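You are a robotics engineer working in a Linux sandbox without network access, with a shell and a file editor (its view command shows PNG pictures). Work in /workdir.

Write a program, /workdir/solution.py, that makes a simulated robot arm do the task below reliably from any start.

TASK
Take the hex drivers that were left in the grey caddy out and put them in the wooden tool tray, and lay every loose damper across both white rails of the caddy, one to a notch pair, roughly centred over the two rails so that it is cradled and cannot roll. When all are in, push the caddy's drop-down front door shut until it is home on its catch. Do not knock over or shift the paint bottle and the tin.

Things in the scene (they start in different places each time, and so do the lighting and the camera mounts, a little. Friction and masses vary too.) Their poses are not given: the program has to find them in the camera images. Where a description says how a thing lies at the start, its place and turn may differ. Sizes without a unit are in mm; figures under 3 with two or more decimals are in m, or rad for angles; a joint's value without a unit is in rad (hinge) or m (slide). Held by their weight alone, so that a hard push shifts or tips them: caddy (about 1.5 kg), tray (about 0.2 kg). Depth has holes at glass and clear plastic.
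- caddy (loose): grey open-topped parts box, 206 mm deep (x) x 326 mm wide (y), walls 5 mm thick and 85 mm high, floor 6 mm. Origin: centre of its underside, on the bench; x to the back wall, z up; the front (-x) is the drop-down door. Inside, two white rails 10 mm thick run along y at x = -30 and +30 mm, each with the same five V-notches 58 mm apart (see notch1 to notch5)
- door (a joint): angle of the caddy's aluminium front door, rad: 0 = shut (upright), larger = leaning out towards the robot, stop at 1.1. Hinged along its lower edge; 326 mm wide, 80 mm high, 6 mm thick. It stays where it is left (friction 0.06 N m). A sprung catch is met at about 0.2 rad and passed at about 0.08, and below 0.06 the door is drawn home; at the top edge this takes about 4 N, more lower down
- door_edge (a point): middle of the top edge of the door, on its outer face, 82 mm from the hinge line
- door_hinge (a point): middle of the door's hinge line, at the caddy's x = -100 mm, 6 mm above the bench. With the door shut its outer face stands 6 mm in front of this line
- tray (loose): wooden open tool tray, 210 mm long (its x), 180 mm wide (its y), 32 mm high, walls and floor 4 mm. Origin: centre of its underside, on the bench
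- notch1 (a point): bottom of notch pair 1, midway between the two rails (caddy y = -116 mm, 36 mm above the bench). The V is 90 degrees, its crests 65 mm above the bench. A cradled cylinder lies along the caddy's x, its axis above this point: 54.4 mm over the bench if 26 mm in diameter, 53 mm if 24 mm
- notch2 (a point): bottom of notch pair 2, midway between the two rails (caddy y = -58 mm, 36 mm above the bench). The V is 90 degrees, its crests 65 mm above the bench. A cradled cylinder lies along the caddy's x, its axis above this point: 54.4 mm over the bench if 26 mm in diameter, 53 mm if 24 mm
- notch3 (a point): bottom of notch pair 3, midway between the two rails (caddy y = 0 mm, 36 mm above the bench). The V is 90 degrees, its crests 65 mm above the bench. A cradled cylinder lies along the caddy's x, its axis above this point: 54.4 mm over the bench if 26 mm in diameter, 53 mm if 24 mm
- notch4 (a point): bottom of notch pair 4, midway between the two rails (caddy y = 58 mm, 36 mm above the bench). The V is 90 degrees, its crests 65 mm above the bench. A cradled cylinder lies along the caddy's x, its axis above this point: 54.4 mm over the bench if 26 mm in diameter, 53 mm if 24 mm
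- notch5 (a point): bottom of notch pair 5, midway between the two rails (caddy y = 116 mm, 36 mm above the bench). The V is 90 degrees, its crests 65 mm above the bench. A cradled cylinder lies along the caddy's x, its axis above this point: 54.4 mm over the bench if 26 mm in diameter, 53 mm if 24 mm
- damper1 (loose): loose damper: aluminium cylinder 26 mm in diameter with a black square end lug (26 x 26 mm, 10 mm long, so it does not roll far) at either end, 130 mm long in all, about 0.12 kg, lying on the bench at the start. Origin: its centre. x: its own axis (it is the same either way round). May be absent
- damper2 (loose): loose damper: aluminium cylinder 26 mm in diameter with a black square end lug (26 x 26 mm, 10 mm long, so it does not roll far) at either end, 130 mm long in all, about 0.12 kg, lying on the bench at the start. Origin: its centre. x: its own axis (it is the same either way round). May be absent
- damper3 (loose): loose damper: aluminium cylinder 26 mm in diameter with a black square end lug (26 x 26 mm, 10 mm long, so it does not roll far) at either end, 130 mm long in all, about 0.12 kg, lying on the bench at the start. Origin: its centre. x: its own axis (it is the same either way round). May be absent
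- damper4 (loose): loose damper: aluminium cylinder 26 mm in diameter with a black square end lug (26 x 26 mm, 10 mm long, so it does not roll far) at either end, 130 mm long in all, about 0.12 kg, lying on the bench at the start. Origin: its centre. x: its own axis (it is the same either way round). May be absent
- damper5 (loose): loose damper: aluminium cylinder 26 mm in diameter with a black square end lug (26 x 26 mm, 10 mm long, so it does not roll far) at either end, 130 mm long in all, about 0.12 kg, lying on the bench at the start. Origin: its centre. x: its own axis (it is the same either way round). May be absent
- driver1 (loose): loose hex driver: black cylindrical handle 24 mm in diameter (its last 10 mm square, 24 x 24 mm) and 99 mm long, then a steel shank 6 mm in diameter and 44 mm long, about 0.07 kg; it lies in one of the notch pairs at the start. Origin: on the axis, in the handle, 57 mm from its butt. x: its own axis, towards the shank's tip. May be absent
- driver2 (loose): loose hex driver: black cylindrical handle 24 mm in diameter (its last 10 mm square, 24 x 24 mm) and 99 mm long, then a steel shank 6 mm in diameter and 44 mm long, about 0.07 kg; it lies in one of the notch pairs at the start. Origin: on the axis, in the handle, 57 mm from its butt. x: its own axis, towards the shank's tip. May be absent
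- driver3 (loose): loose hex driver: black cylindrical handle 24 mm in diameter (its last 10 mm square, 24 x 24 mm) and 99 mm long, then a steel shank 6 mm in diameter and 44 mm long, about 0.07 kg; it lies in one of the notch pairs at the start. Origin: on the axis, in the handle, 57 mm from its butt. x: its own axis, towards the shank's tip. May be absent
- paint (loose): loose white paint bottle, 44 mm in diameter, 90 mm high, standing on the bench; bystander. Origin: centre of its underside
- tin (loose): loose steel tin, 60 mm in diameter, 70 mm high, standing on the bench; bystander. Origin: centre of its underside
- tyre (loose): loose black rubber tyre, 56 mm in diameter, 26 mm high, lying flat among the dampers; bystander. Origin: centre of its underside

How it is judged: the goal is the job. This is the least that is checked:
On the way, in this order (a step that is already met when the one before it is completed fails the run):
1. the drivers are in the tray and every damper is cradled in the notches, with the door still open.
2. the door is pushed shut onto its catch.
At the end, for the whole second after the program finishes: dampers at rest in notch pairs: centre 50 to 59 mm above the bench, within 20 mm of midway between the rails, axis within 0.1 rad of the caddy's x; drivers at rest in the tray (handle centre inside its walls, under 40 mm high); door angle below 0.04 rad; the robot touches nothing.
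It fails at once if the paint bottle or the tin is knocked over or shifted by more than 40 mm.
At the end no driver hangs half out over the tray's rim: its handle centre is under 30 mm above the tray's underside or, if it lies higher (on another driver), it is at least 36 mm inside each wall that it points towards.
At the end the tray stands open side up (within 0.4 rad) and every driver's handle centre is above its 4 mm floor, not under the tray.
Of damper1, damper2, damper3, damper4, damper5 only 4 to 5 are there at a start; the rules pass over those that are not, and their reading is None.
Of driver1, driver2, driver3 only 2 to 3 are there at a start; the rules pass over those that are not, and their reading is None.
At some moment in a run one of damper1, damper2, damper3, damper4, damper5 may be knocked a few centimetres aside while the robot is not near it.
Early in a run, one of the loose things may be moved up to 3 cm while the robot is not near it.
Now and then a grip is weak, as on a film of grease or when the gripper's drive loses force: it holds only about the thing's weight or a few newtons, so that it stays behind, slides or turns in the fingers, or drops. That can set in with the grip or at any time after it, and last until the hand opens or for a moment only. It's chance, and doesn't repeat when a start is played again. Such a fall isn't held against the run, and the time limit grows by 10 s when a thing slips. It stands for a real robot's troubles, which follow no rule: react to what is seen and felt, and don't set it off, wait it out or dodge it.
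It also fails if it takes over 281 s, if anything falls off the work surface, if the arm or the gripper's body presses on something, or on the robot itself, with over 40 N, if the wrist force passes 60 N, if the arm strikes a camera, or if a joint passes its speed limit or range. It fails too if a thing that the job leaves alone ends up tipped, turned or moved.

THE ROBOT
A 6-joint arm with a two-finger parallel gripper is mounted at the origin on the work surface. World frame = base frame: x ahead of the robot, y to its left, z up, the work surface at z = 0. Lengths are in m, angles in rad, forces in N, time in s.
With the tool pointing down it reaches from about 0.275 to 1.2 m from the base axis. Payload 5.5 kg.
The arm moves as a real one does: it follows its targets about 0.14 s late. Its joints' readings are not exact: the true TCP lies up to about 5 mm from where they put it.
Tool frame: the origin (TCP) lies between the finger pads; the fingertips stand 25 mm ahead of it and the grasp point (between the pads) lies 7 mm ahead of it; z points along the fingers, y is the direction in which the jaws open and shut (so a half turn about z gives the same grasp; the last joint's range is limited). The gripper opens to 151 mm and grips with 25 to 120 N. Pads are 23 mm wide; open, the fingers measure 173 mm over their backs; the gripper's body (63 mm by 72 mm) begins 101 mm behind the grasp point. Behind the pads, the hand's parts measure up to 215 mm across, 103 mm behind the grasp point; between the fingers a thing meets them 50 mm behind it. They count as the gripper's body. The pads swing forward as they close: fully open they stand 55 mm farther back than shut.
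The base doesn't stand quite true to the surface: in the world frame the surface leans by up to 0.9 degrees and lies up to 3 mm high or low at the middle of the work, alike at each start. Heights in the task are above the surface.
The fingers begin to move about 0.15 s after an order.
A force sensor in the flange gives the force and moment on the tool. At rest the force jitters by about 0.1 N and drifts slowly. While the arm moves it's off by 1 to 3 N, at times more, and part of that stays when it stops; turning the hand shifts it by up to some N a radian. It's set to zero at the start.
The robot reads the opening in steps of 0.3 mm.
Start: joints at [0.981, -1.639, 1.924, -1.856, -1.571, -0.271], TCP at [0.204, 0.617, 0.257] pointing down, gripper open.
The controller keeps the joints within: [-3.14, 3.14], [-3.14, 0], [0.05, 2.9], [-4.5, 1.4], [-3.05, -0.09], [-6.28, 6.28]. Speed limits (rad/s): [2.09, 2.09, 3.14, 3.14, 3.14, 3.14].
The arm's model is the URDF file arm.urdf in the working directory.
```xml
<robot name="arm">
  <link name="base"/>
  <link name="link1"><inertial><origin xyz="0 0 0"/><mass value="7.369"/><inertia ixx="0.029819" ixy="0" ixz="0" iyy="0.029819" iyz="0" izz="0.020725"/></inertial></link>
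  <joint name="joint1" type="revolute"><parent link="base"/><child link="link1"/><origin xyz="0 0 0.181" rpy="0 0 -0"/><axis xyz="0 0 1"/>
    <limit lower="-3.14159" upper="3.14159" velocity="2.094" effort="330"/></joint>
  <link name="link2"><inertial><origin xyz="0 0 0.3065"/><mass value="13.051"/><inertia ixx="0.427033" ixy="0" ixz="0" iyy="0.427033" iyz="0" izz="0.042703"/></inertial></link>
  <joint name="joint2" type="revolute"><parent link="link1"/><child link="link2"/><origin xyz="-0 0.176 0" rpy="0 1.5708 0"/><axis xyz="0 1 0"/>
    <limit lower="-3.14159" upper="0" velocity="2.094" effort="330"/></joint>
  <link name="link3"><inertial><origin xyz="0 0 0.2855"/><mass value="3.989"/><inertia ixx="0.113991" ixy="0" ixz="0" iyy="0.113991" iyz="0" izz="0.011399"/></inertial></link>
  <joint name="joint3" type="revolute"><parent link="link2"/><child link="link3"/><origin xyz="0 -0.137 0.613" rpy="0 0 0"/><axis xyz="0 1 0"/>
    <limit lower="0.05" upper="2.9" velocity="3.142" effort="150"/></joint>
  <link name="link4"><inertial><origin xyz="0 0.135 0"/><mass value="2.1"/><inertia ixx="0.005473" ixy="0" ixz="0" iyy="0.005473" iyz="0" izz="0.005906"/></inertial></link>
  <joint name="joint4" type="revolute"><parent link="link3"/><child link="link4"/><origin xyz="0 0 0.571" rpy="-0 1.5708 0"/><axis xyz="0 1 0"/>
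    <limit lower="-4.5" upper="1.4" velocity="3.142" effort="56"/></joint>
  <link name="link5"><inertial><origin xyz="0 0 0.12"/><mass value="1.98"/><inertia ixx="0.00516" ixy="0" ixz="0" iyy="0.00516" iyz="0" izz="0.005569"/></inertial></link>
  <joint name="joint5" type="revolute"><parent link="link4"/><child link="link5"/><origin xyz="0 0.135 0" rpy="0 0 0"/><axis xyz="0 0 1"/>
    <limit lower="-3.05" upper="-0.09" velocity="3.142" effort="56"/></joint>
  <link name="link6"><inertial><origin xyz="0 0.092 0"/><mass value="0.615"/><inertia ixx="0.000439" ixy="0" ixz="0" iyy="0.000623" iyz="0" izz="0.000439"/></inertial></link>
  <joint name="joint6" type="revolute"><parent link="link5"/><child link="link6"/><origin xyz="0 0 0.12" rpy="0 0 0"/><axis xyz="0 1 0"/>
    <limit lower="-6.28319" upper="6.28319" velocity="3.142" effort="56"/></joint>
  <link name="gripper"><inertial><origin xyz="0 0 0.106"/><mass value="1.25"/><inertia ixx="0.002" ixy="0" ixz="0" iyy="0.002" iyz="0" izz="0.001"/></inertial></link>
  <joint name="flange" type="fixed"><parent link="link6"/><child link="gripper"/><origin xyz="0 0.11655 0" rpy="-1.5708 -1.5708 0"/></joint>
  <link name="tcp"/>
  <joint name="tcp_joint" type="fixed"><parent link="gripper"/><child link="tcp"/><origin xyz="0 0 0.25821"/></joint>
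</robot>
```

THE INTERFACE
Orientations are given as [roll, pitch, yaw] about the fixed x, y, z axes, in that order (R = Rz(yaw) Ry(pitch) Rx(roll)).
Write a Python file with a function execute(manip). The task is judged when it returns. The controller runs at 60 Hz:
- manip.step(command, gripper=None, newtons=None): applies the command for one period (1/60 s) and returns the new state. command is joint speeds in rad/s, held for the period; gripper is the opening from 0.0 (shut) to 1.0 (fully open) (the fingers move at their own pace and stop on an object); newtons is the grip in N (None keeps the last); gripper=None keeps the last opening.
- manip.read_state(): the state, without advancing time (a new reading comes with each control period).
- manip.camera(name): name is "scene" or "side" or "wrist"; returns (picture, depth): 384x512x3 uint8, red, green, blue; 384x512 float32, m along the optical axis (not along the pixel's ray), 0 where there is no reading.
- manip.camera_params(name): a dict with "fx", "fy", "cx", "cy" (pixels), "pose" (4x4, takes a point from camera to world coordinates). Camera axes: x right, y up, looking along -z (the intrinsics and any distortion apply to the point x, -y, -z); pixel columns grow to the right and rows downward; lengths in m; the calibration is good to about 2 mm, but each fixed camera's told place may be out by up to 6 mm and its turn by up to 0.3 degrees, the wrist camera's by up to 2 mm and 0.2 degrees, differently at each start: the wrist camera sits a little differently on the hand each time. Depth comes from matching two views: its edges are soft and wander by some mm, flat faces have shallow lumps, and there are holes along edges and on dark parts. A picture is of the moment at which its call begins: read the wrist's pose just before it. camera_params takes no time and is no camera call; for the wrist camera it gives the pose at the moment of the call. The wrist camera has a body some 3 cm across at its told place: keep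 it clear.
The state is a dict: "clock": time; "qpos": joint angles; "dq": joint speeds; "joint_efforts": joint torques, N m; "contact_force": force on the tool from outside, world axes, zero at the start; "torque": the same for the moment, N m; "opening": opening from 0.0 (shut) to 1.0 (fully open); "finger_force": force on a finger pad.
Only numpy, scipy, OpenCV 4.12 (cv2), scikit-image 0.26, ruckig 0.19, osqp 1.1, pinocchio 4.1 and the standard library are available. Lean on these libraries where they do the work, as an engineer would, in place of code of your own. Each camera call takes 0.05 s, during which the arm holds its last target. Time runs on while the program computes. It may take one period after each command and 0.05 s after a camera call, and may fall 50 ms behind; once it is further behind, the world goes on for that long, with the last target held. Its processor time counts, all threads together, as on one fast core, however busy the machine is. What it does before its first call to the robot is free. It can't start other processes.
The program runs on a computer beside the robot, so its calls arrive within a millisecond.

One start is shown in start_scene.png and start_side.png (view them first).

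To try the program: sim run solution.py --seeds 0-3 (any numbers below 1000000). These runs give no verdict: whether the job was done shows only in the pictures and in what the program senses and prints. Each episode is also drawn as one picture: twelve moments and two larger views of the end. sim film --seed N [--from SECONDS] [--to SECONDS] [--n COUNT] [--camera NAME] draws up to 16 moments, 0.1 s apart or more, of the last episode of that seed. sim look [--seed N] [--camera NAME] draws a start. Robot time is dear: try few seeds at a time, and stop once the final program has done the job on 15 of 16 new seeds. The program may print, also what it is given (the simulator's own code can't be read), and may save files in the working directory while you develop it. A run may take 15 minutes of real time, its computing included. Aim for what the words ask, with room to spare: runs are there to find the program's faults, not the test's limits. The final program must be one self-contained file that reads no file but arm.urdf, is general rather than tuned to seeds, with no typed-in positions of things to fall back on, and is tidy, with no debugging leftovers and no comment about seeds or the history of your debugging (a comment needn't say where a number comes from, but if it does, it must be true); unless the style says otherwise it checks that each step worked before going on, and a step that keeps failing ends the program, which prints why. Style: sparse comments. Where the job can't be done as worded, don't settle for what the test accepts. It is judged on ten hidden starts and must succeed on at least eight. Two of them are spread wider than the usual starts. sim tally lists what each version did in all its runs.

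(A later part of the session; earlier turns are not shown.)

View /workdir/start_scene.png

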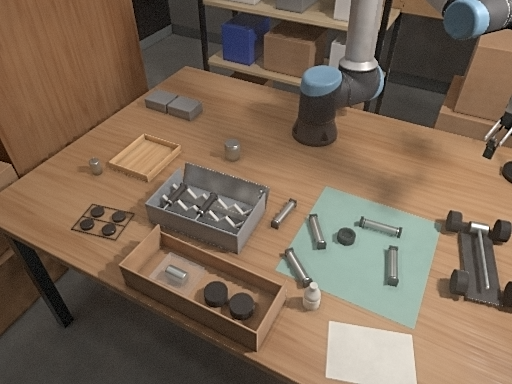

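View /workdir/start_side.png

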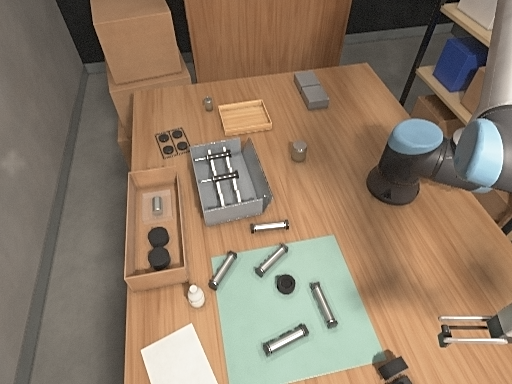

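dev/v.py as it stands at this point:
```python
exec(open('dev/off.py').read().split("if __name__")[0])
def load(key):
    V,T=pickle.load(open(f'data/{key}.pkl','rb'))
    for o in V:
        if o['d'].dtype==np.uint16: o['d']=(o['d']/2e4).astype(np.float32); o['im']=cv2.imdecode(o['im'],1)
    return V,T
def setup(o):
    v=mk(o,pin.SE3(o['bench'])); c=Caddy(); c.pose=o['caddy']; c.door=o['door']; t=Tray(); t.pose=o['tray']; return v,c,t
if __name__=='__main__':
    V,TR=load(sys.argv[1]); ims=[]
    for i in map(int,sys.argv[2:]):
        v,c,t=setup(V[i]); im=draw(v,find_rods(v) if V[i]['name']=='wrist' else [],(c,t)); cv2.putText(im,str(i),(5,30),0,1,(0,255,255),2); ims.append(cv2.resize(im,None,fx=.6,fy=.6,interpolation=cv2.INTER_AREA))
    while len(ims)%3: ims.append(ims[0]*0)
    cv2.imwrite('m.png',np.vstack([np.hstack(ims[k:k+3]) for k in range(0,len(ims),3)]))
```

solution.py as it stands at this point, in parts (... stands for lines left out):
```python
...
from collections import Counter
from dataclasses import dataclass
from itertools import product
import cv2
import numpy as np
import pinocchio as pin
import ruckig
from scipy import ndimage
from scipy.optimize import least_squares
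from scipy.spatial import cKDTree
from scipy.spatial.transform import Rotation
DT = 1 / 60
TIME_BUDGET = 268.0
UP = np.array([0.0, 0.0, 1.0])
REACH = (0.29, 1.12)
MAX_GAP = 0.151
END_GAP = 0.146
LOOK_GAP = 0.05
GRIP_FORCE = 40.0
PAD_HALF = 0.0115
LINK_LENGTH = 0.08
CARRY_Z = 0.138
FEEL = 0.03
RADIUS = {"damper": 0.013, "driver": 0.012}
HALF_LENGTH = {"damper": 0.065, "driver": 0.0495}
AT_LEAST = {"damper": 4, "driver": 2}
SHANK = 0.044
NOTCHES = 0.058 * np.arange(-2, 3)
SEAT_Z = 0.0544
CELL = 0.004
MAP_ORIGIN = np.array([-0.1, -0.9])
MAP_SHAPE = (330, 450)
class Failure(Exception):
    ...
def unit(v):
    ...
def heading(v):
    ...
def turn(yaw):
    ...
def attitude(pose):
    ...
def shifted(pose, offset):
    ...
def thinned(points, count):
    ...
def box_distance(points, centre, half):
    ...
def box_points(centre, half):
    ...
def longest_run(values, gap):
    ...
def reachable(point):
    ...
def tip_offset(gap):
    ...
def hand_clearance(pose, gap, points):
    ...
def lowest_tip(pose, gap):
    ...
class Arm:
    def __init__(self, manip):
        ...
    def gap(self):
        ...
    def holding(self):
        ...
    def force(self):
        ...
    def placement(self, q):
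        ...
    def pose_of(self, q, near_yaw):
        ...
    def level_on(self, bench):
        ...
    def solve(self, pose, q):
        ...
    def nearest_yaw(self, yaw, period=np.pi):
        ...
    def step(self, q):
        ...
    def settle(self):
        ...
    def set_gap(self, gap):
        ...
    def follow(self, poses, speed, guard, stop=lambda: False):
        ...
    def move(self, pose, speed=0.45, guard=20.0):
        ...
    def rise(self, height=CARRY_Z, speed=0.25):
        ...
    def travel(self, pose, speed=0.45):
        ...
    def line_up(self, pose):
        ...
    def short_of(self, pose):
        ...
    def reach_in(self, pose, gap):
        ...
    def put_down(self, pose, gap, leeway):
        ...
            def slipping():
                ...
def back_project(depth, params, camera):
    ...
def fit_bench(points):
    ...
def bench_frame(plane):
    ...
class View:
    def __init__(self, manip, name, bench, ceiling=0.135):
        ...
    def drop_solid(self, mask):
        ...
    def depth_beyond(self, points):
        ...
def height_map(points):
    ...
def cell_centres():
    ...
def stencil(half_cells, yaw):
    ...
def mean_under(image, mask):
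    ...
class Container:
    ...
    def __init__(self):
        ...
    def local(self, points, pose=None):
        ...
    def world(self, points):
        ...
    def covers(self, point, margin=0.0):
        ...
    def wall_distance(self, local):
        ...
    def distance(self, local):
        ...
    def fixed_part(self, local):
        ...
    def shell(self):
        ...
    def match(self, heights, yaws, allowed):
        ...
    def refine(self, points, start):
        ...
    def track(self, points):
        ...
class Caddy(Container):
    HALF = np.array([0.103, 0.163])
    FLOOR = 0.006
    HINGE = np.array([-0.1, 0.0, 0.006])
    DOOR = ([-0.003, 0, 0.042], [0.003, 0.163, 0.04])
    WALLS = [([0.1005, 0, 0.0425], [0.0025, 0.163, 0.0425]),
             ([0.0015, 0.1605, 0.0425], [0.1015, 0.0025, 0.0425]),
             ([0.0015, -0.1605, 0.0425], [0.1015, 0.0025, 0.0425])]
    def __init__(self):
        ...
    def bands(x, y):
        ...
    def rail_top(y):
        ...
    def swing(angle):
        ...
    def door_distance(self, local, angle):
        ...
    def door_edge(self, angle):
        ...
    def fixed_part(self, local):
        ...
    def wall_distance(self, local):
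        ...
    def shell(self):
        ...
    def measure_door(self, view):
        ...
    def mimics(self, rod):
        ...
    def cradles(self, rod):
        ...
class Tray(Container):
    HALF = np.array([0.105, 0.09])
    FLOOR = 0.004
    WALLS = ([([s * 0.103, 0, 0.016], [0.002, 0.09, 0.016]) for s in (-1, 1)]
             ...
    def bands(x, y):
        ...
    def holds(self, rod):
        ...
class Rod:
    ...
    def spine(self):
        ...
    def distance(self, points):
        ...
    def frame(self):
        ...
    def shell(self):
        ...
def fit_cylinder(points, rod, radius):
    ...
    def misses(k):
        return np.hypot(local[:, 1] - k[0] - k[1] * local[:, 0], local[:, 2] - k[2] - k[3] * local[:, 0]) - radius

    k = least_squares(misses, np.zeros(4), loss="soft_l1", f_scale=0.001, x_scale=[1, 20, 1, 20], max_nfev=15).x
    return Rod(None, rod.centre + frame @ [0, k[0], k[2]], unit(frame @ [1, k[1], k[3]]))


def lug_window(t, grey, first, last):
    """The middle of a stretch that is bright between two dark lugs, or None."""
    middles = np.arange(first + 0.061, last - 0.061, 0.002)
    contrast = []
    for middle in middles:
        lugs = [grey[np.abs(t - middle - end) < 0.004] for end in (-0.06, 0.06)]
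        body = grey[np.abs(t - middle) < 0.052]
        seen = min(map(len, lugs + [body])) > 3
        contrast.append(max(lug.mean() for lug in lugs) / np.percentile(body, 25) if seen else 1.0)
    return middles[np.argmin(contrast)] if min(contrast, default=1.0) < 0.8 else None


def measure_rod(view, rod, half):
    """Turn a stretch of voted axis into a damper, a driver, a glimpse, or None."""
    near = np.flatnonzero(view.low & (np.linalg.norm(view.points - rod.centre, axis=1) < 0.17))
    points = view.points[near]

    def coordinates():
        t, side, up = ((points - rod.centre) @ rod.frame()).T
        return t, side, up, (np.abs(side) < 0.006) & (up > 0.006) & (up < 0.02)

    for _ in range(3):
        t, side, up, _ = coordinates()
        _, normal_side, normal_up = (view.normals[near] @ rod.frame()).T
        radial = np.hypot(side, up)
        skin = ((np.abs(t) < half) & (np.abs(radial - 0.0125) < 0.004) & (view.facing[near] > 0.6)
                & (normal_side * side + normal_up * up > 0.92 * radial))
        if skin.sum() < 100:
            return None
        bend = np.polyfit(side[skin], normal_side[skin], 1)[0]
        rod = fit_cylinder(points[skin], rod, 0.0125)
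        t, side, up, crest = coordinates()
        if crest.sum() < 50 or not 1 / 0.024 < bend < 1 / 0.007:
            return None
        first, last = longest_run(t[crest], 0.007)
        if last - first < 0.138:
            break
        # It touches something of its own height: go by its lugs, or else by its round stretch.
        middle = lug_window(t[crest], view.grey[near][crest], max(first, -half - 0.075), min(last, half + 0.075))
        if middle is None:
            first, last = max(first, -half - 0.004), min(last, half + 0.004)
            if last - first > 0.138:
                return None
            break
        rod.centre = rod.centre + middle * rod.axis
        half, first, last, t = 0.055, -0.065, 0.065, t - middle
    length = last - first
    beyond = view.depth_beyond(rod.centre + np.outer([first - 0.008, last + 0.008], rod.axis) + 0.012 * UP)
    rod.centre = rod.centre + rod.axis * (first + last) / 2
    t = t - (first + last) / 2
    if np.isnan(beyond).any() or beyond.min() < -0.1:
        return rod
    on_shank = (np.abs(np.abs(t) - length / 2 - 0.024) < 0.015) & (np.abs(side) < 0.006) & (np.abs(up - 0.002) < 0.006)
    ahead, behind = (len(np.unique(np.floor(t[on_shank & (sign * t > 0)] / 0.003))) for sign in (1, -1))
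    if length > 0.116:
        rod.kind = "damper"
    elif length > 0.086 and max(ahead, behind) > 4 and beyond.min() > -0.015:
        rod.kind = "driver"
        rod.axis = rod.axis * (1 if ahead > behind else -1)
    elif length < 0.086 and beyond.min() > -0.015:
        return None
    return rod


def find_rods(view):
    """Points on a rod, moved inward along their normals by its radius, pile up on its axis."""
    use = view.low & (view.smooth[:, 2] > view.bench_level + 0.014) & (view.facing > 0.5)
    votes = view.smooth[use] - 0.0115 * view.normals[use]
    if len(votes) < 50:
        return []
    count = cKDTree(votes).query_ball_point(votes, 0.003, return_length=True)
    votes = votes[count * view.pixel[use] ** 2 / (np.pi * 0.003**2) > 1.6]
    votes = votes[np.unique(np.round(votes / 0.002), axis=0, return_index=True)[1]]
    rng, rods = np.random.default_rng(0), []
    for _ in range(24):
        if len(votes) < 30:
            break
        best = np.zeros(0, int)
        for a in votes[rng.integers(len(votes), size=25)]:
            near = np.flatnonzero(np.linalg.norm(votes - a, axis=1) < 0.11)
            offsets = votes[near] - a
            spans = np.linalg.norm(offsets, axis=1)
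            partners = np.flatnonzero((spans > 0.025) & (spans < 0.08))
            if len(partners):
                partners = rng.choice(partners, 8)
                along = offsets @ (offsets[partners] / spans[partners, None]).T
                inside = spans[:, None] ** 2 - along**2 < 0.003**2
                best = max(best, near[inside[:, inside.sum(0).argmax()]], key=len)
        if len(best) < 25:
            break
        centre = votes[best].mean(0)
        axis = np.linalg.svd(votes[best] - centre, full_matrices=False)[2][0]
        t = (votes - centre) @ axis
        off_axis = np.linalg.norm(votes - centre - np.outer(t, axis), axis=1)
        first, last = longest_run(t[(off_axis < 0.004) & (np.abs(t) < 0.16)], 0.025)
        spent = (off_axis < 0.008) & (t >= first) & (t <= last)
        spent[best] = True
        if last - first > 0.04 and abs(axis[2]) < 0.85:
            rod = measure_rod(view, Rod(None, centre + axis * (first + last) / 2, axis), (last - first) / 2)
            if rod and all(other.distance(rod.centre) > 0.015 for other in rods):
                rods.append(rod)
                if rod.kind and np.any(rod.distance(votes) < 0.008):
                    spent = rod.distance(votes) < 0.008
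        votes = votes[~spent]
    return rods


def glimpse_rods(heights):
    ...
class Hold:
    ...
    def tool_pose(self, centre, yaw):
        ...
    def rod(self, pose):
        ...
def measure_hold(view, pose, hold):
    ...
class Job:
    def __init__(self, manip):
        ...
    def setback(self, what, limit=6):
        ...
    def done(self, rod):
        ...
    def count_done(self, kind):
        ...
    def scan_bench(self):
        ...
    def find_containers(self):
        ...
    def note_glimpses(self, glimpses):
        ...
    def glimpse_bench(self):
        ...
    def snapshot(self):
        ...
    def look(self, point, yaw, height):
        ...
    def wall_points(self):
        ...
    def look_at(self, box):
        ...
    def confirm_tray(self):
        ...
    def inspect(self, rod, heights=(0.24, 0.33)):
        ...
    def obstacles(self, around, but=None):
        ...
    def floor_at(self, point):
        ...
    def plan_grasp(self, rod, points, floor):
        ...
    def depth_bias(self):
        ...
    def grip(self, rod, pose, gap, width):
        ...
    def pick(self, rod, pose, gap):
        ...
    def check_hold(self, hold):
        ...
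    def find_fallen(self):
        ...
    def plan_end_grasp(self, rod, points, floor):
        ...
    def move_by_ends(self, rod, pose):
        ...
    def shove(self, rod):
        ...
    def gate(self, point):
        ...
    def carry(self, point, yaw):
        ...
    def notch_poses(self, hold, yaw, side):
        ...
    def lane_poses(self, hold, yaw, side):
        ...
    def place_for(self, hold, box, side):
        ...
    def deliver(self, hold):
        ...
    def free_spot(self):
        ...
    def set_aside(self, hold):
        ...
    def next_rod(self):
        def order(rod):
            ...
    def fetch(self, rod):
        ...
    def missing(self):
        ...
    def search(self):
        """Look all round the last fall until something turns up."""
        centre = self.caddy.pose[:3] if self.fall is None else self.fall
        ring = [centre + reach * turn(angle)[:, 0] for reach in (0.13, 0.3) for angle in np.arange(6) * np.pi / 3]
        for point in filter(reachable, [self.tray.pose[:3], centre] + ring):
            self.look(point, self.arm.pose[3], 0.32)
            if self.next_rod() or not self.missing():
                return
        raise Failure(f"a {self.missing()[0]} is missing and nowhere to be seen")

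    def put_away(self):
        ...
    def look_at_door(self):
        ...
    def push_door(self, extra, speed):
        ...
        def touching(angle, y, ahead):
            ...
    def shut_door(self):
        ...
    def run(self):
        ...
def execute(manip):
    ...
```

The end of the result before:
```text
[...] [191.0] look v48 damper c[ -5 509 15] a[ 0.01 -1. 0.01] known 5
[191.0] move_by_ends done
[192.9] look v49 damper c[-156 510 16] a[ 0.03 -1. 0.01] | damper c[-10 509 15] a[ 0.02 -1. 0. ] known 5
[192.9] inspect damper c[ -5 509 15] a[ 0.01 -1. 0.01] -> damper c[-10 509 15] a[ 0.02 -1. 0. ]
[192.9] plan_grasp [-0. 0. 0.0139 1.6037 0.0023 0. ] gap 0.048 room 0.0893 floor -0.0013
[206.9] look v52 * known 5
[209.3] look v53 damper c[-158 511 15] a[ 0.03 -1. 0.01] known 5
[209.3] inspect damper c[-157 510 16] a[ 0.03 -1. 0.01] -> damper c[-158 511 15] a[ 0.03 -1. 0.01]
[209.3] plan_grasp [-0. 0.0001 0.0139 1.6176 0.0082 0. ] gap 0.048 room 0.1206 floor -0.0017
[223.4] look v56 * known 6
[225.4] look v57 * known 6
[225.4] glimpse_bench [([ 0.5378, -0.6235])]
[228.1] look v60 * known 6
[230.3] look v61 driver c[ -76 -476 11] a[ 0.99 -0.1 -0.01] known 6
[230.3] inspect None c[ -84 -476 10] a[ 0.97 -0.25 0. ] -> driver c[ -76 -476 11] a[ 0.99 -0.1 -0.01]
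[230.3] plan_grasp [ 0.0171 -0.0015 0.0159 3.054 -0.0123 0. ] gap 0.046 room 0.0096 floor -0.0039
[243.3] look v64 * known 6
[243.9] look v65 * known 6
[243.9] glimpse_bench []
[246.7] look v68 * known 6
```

```bash
cd /workdir; cat > dev/t8.py <<'E'
exec(open('dev/v.py').read().split("if __name__=='__main__':\n    V")[0])
rows=[];crops=[]
for key in sys.argv[1:]:
    V,T=load(key)
    for i,o in enumerate(V):
        if o['name']=='wrist' and o['pose'][2]>0.2:
            v,c,t_=setup(o)
            for r in find_rods(v):
                if not r.kind and not (r.centre[2]<0.03 or c.covers(r.centre,.09)): continue
                t,side,up=((v.points-r.centre)@r.frame()).T; H=HALF_LENGTH.get(r.kind,0.035)
                rad=np.hypot(side,up); e=unit((v.camera[:3,3]-r.centre)@r.frame()*[0,1,1]); ang=np.arctan2(side*e[2]-up*e[1],side*e[1]+up*e[2])
                m=(abs(t)<H-0.012)&(abs(ang)<0.7)&(rad<0.02)
                rms=np.median(abs(rad[m]-0.0125))*1000
                _,ns,nu=(v.normals@r.frame()).T; nd=np.arctan2(ns*e[2]-nu*e[1],ns*e[1]+nu*e[2])
                agree=[np.mean(abs(nd-ang)[m&(s*ang>0.2)]<0.3) if np.any(m&(s*ang>0.2)) else 0 for s in(1,-1)]
                crest=(abs(side)<0.006)&(up>0.006)&(up<0.02); g=v.grey[crest];tt=t[crest]
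                con=max(np.mean(g[abs(tt-x)<0.004]) for x in(-.059,.059))/np.percentile(g[abs(tt)<.052],25) if r.kind=='damper' else 0
                l=c.local(r.centre)
                rows.append((key,i,r.kind or '?',bool(c.mimics(r)),(l*1000).astype(int),rms,min(agree),max(agree),con,np.median(g[abs(tt)<0.035])))
                x,y,z=(r.centre-v.camera[:3,3])@v.camera[:3,:3];P=v.params
                im=draw(v,[r]); crops.append(cv2.resize(cv2.getRectSubPix(im,(300,300),(2*(P['cx']-P['fx']*x/z),2*(P['cy']+P['fy']*y/z))),(150,150)))
pickle.dump((rows,crops),open('/tmp/rows.pkl','wb'))
E
cat > dev/t9.py <<'E'
import pickle,numpy as np,cv2
rows,crops=pickle.load(open('/tmp/rows.pkl','rb'))
for kind in('damper','driver','?'):
    R=[r for r in rows if r[2]==kind]; print(kind,len(R))
    for k,n in zip(range(5,10),('rms','minagree','maxagree','con','grey')): print('  ',n,np.nanpercentile([r[k] for r in R],[0,2,5,10,25,50,75,90,95,98,100]).round(2))
def sheet(idx):
    ims=[]
    for i in idx:
        im=crops[i].copy();r=rows[i]; cv2.putText(im,f"{r[5]:.1f} {r[6]:.2f} {r[7]:.2f}",(2,12),0,.45,(0,255,255)); cv2.putText(im,f"c{r[8]:.2f} g{r[9]:.0f} {'M' if r[3] else ''}",(2,145),0,.45,(0,255,255)); ims.append(im)
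    while len(ims)%12: ims.append(ims[0]*0)
    return np.vstack([np.hstack(ims[k:k+12]) for k in range(0,len(ims),12)])
W=[i for i,r in enumerate(rows) if r[2]!='?']; G=[i for i,r in enumerate(rows) if r[2]=='?']
cv2.imwrite('m.png',np.vstack([sheet(sorted(W,key=lambda i:rows[i][6])[:36]),sheet(sorted(W,key=lambda i:-np.nan_to_num(rows[i][8]))[:24]),sheet(sorted(G,key=lambda i:rows[i][6])[:72])]))
E
python dev/t8.py 7312 8967 8358 8499 8993 9547 8408 2>/dev/null; python dev/t9.py
```

View /workdir/m.png

```text
damper 339
   rms [0.5  0.54 0.55 0.57 0.6  0.63 0.69 0.76 0.82 0.9  1.18]
   minagree [0.   0.   0.09 0.66 0.75 0.84 0.91 0.96 0.97 0.98 0.99]
   maxagree [0.42 0.67 0.79 0.82 0.87 0.94 0.98 0.99 1.   1.   1.  ]
   con [0.37 0.41 0.44 0.46 0.51 0.58 0.64 0.73 0.92 1.05 1.46]
   grey [101.   106.95 124.43 134.4  157.5  173.5  183.67 190.8  199.4  220.05
 253.67]
driver 208
   rms [0.52 0.53 0.54 0.56 0.6  0.65 0.71 0.76 0.82 0.85 3.36]
   minagree [0.   0.01 0.35 0.46 0.58 0.7  0.79 0.85 0.87 0.89 0.91]
   maxagree [0.02 0.61 0.7  0.73 0.82 0.87 0.92 0.96 0.98 0.99 1.  ]
   con [0. 0. 0. 0. 0. 0. 0. 0. 0. 0. 0.]
   grey [ 48.67  59.67  61.67  65.9   74.33  82.33  87.    90.43  93.55 110.81
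 160.33]
? 224
   rms [0.48 0.5  0.52 0.55 0.6  0.69 0.8  0.95 1.18 1.78 3.72]
   minagree [0.   0.   0.   0.   0.33 0.77 0.89 0.94 0.97 0.98 1.  ]
   maxagree [0.36 0.64 0.76 0.84 0.9  0.96 0.99 1.   1.   1.   1.  ]
   con [0. 0. 0. 0. 0. 0. 0. 0. 0. 0. 0.]
   grey [ 31.    33.25  60.38  68.73  88.33 142.75 179.75 203.73 223.98 252.26
 254.  ]
```

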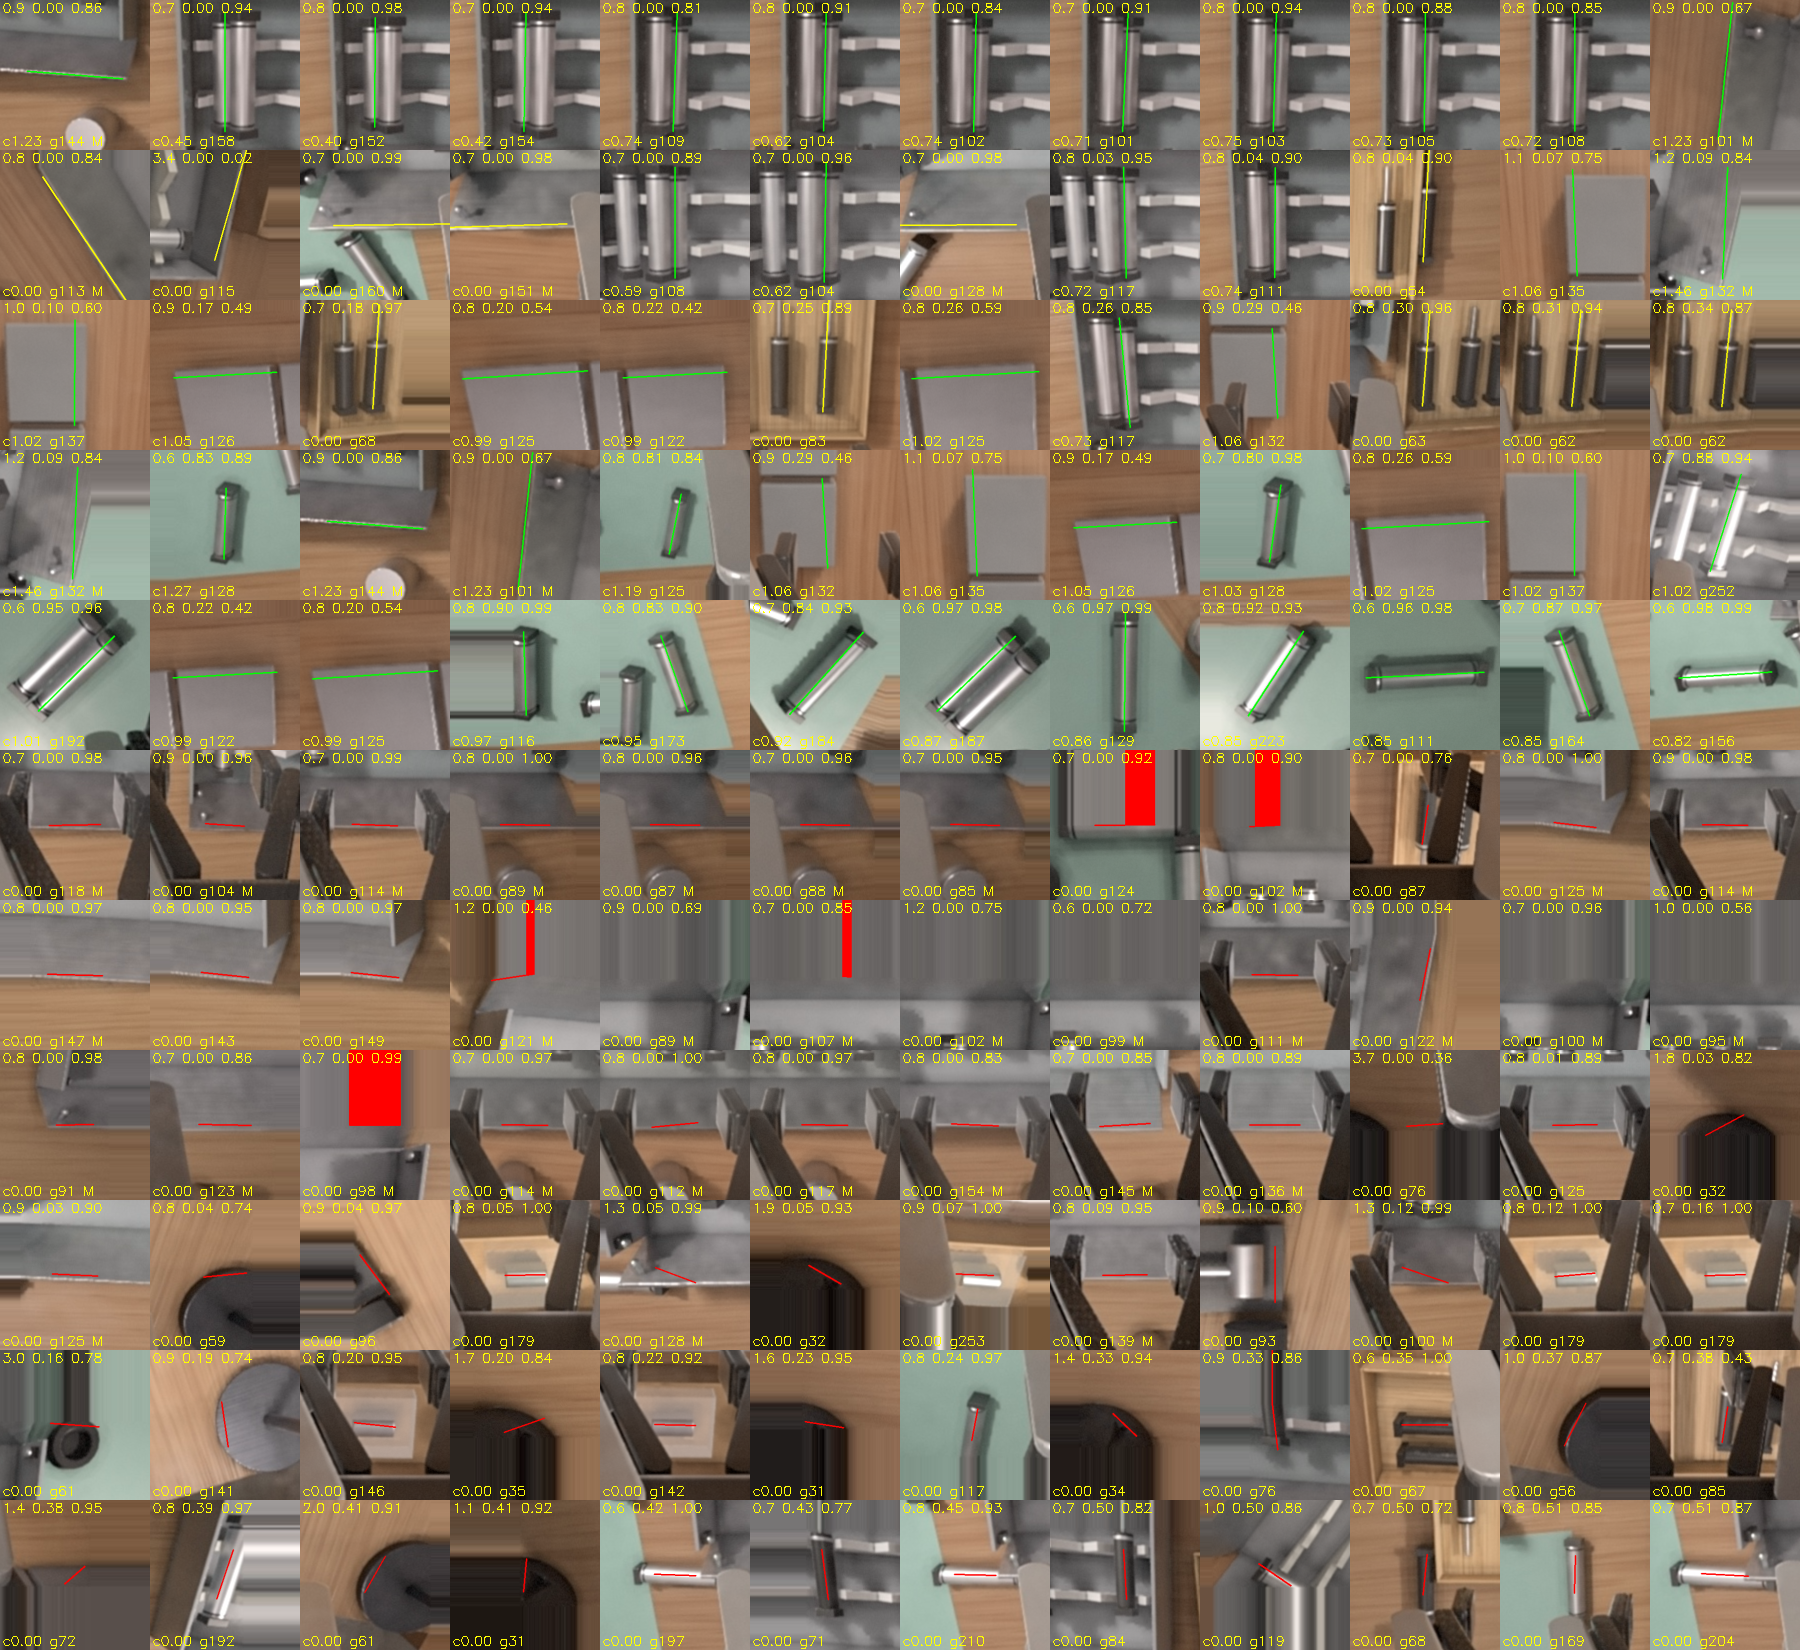

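```bash
cd /workdir; python - <<'E'
exec(open('dev/ed.py').read())
a=s.index("def lug_window("); b=s.index("def measure_rod(")
s=s[:a]+'''def lug_contrast(t, grey):
    """Brightness of a damper's lugs as a share of its body's."""
    lugs, body = [grey[np.abs(t - end) < 0.004] for end in (-0.0595, 0.0595)], grey[np.abs(t) < 0.052]
    if min(map(len, lugs + [body])) < 4:
        return 1.0
    return max(lug.mean() for lug in lugs) / np.percentile(body, 25)


def roundness(view, near, rod, half):
    """For the less and the more round flank, the share of normals that point away from the axis."""
    frame = rod.frame()
    t, side, up = ((view.points[near] - rod.centre) @ frame).T
    eye, normals = (view.camera[:3, 3] - rod.centre) @ frame, view.normals[near] @ frame
    angle = np.arctan2(side, up)
    true = np.abs(np.arctan2(normals[:, 1], normals[:, 2]) - angle) < 0.3
    body = (np.abs(t) < half) & (np.hypot(side, up) < 0.02)
    flanks = [body & (np.abs(angle - np.arctan2(eye[1], eye[2]) - middle) < 0.25) for middle in (-0.45, 0.45)]
    return sorted(true[flank].sum() / max(flank.sum(), 1) for flank in flanks)


'''+s[b:]
rep('''        middle = lug_window(t[crest], view.grey[near][crest], max(first, -half - 0.075), min(last, half + 0.075))
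        if middle is None:
''','''        middles = np.arange(max(first, -half - 0.075) + 0.061, min(last, half + 0.075) - 0.061, 0.002)
        contrast, middle = min(((lug_contrast(t[crest] - m, grey[crest]), m) for m in middles), default=(1, 0))
        if contrast > 0.8:
''')
rep("    points = view.points[near]\n\n    def coordinates","    points, grey = view.points[near], view.grey[near]\n\n    def coordinates")
a=s.index("    if np.isnan(beyond).any() or beyond.min() < -0.1:"); b=s.index("def find_rods(")
s=s[:a]+'''    less_round, more_round = roundness(view, near, rod, length / 2 - 0.012)
    glimpse = rod if less_round > 0.42 else None
    if np.isnan(beyond).any() or beyond.min() < -0.1:
        return glimpse
    if length > 0.116:
        if less_round > 0.5 or (more_round > 0.75 and lug_contrast(t[crest], grey[crest]) < 0.8):
            return Rod("damper", rod.centre, rod.axis)
    elif beyond.min() > -0.015:
        if length < 0.086:
            return None
        shank = (np.abs(np.abs(t) - length / 2 - 0.024) < 0.015) & (np.abs(side) < 0.006) & (np.abs(up - 0.002) < 0.006)
        ahead, behind = (len(np.unique(np.floor(t[shank & (sign * t > 0)] / 0.003))) for sign in (1, -1))
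        if max(ahead, behind) > 4 and less_round > 0.15 and more_round > 0.6:
            return Rod("driver", rod.centre, rod.axis * (1 if ahead > behind else -1))
    return glimpse


'''+s[b:]
rep("for reach in (0.13, 0.3)","for reach in (0.12, 0.22)")
E
python dev/t8.py 7312 8967 8358 8499 8993 9547 8408 2>/dev/null; python dev/t9.py | grep -v '^ '; cp m.png m2.png; python dev/v.py 8499 24 25 26 61 35 38
```

View /workdir/m2.png

View /workdir/m.png

```text
damper 329
driver 199
? 165
```

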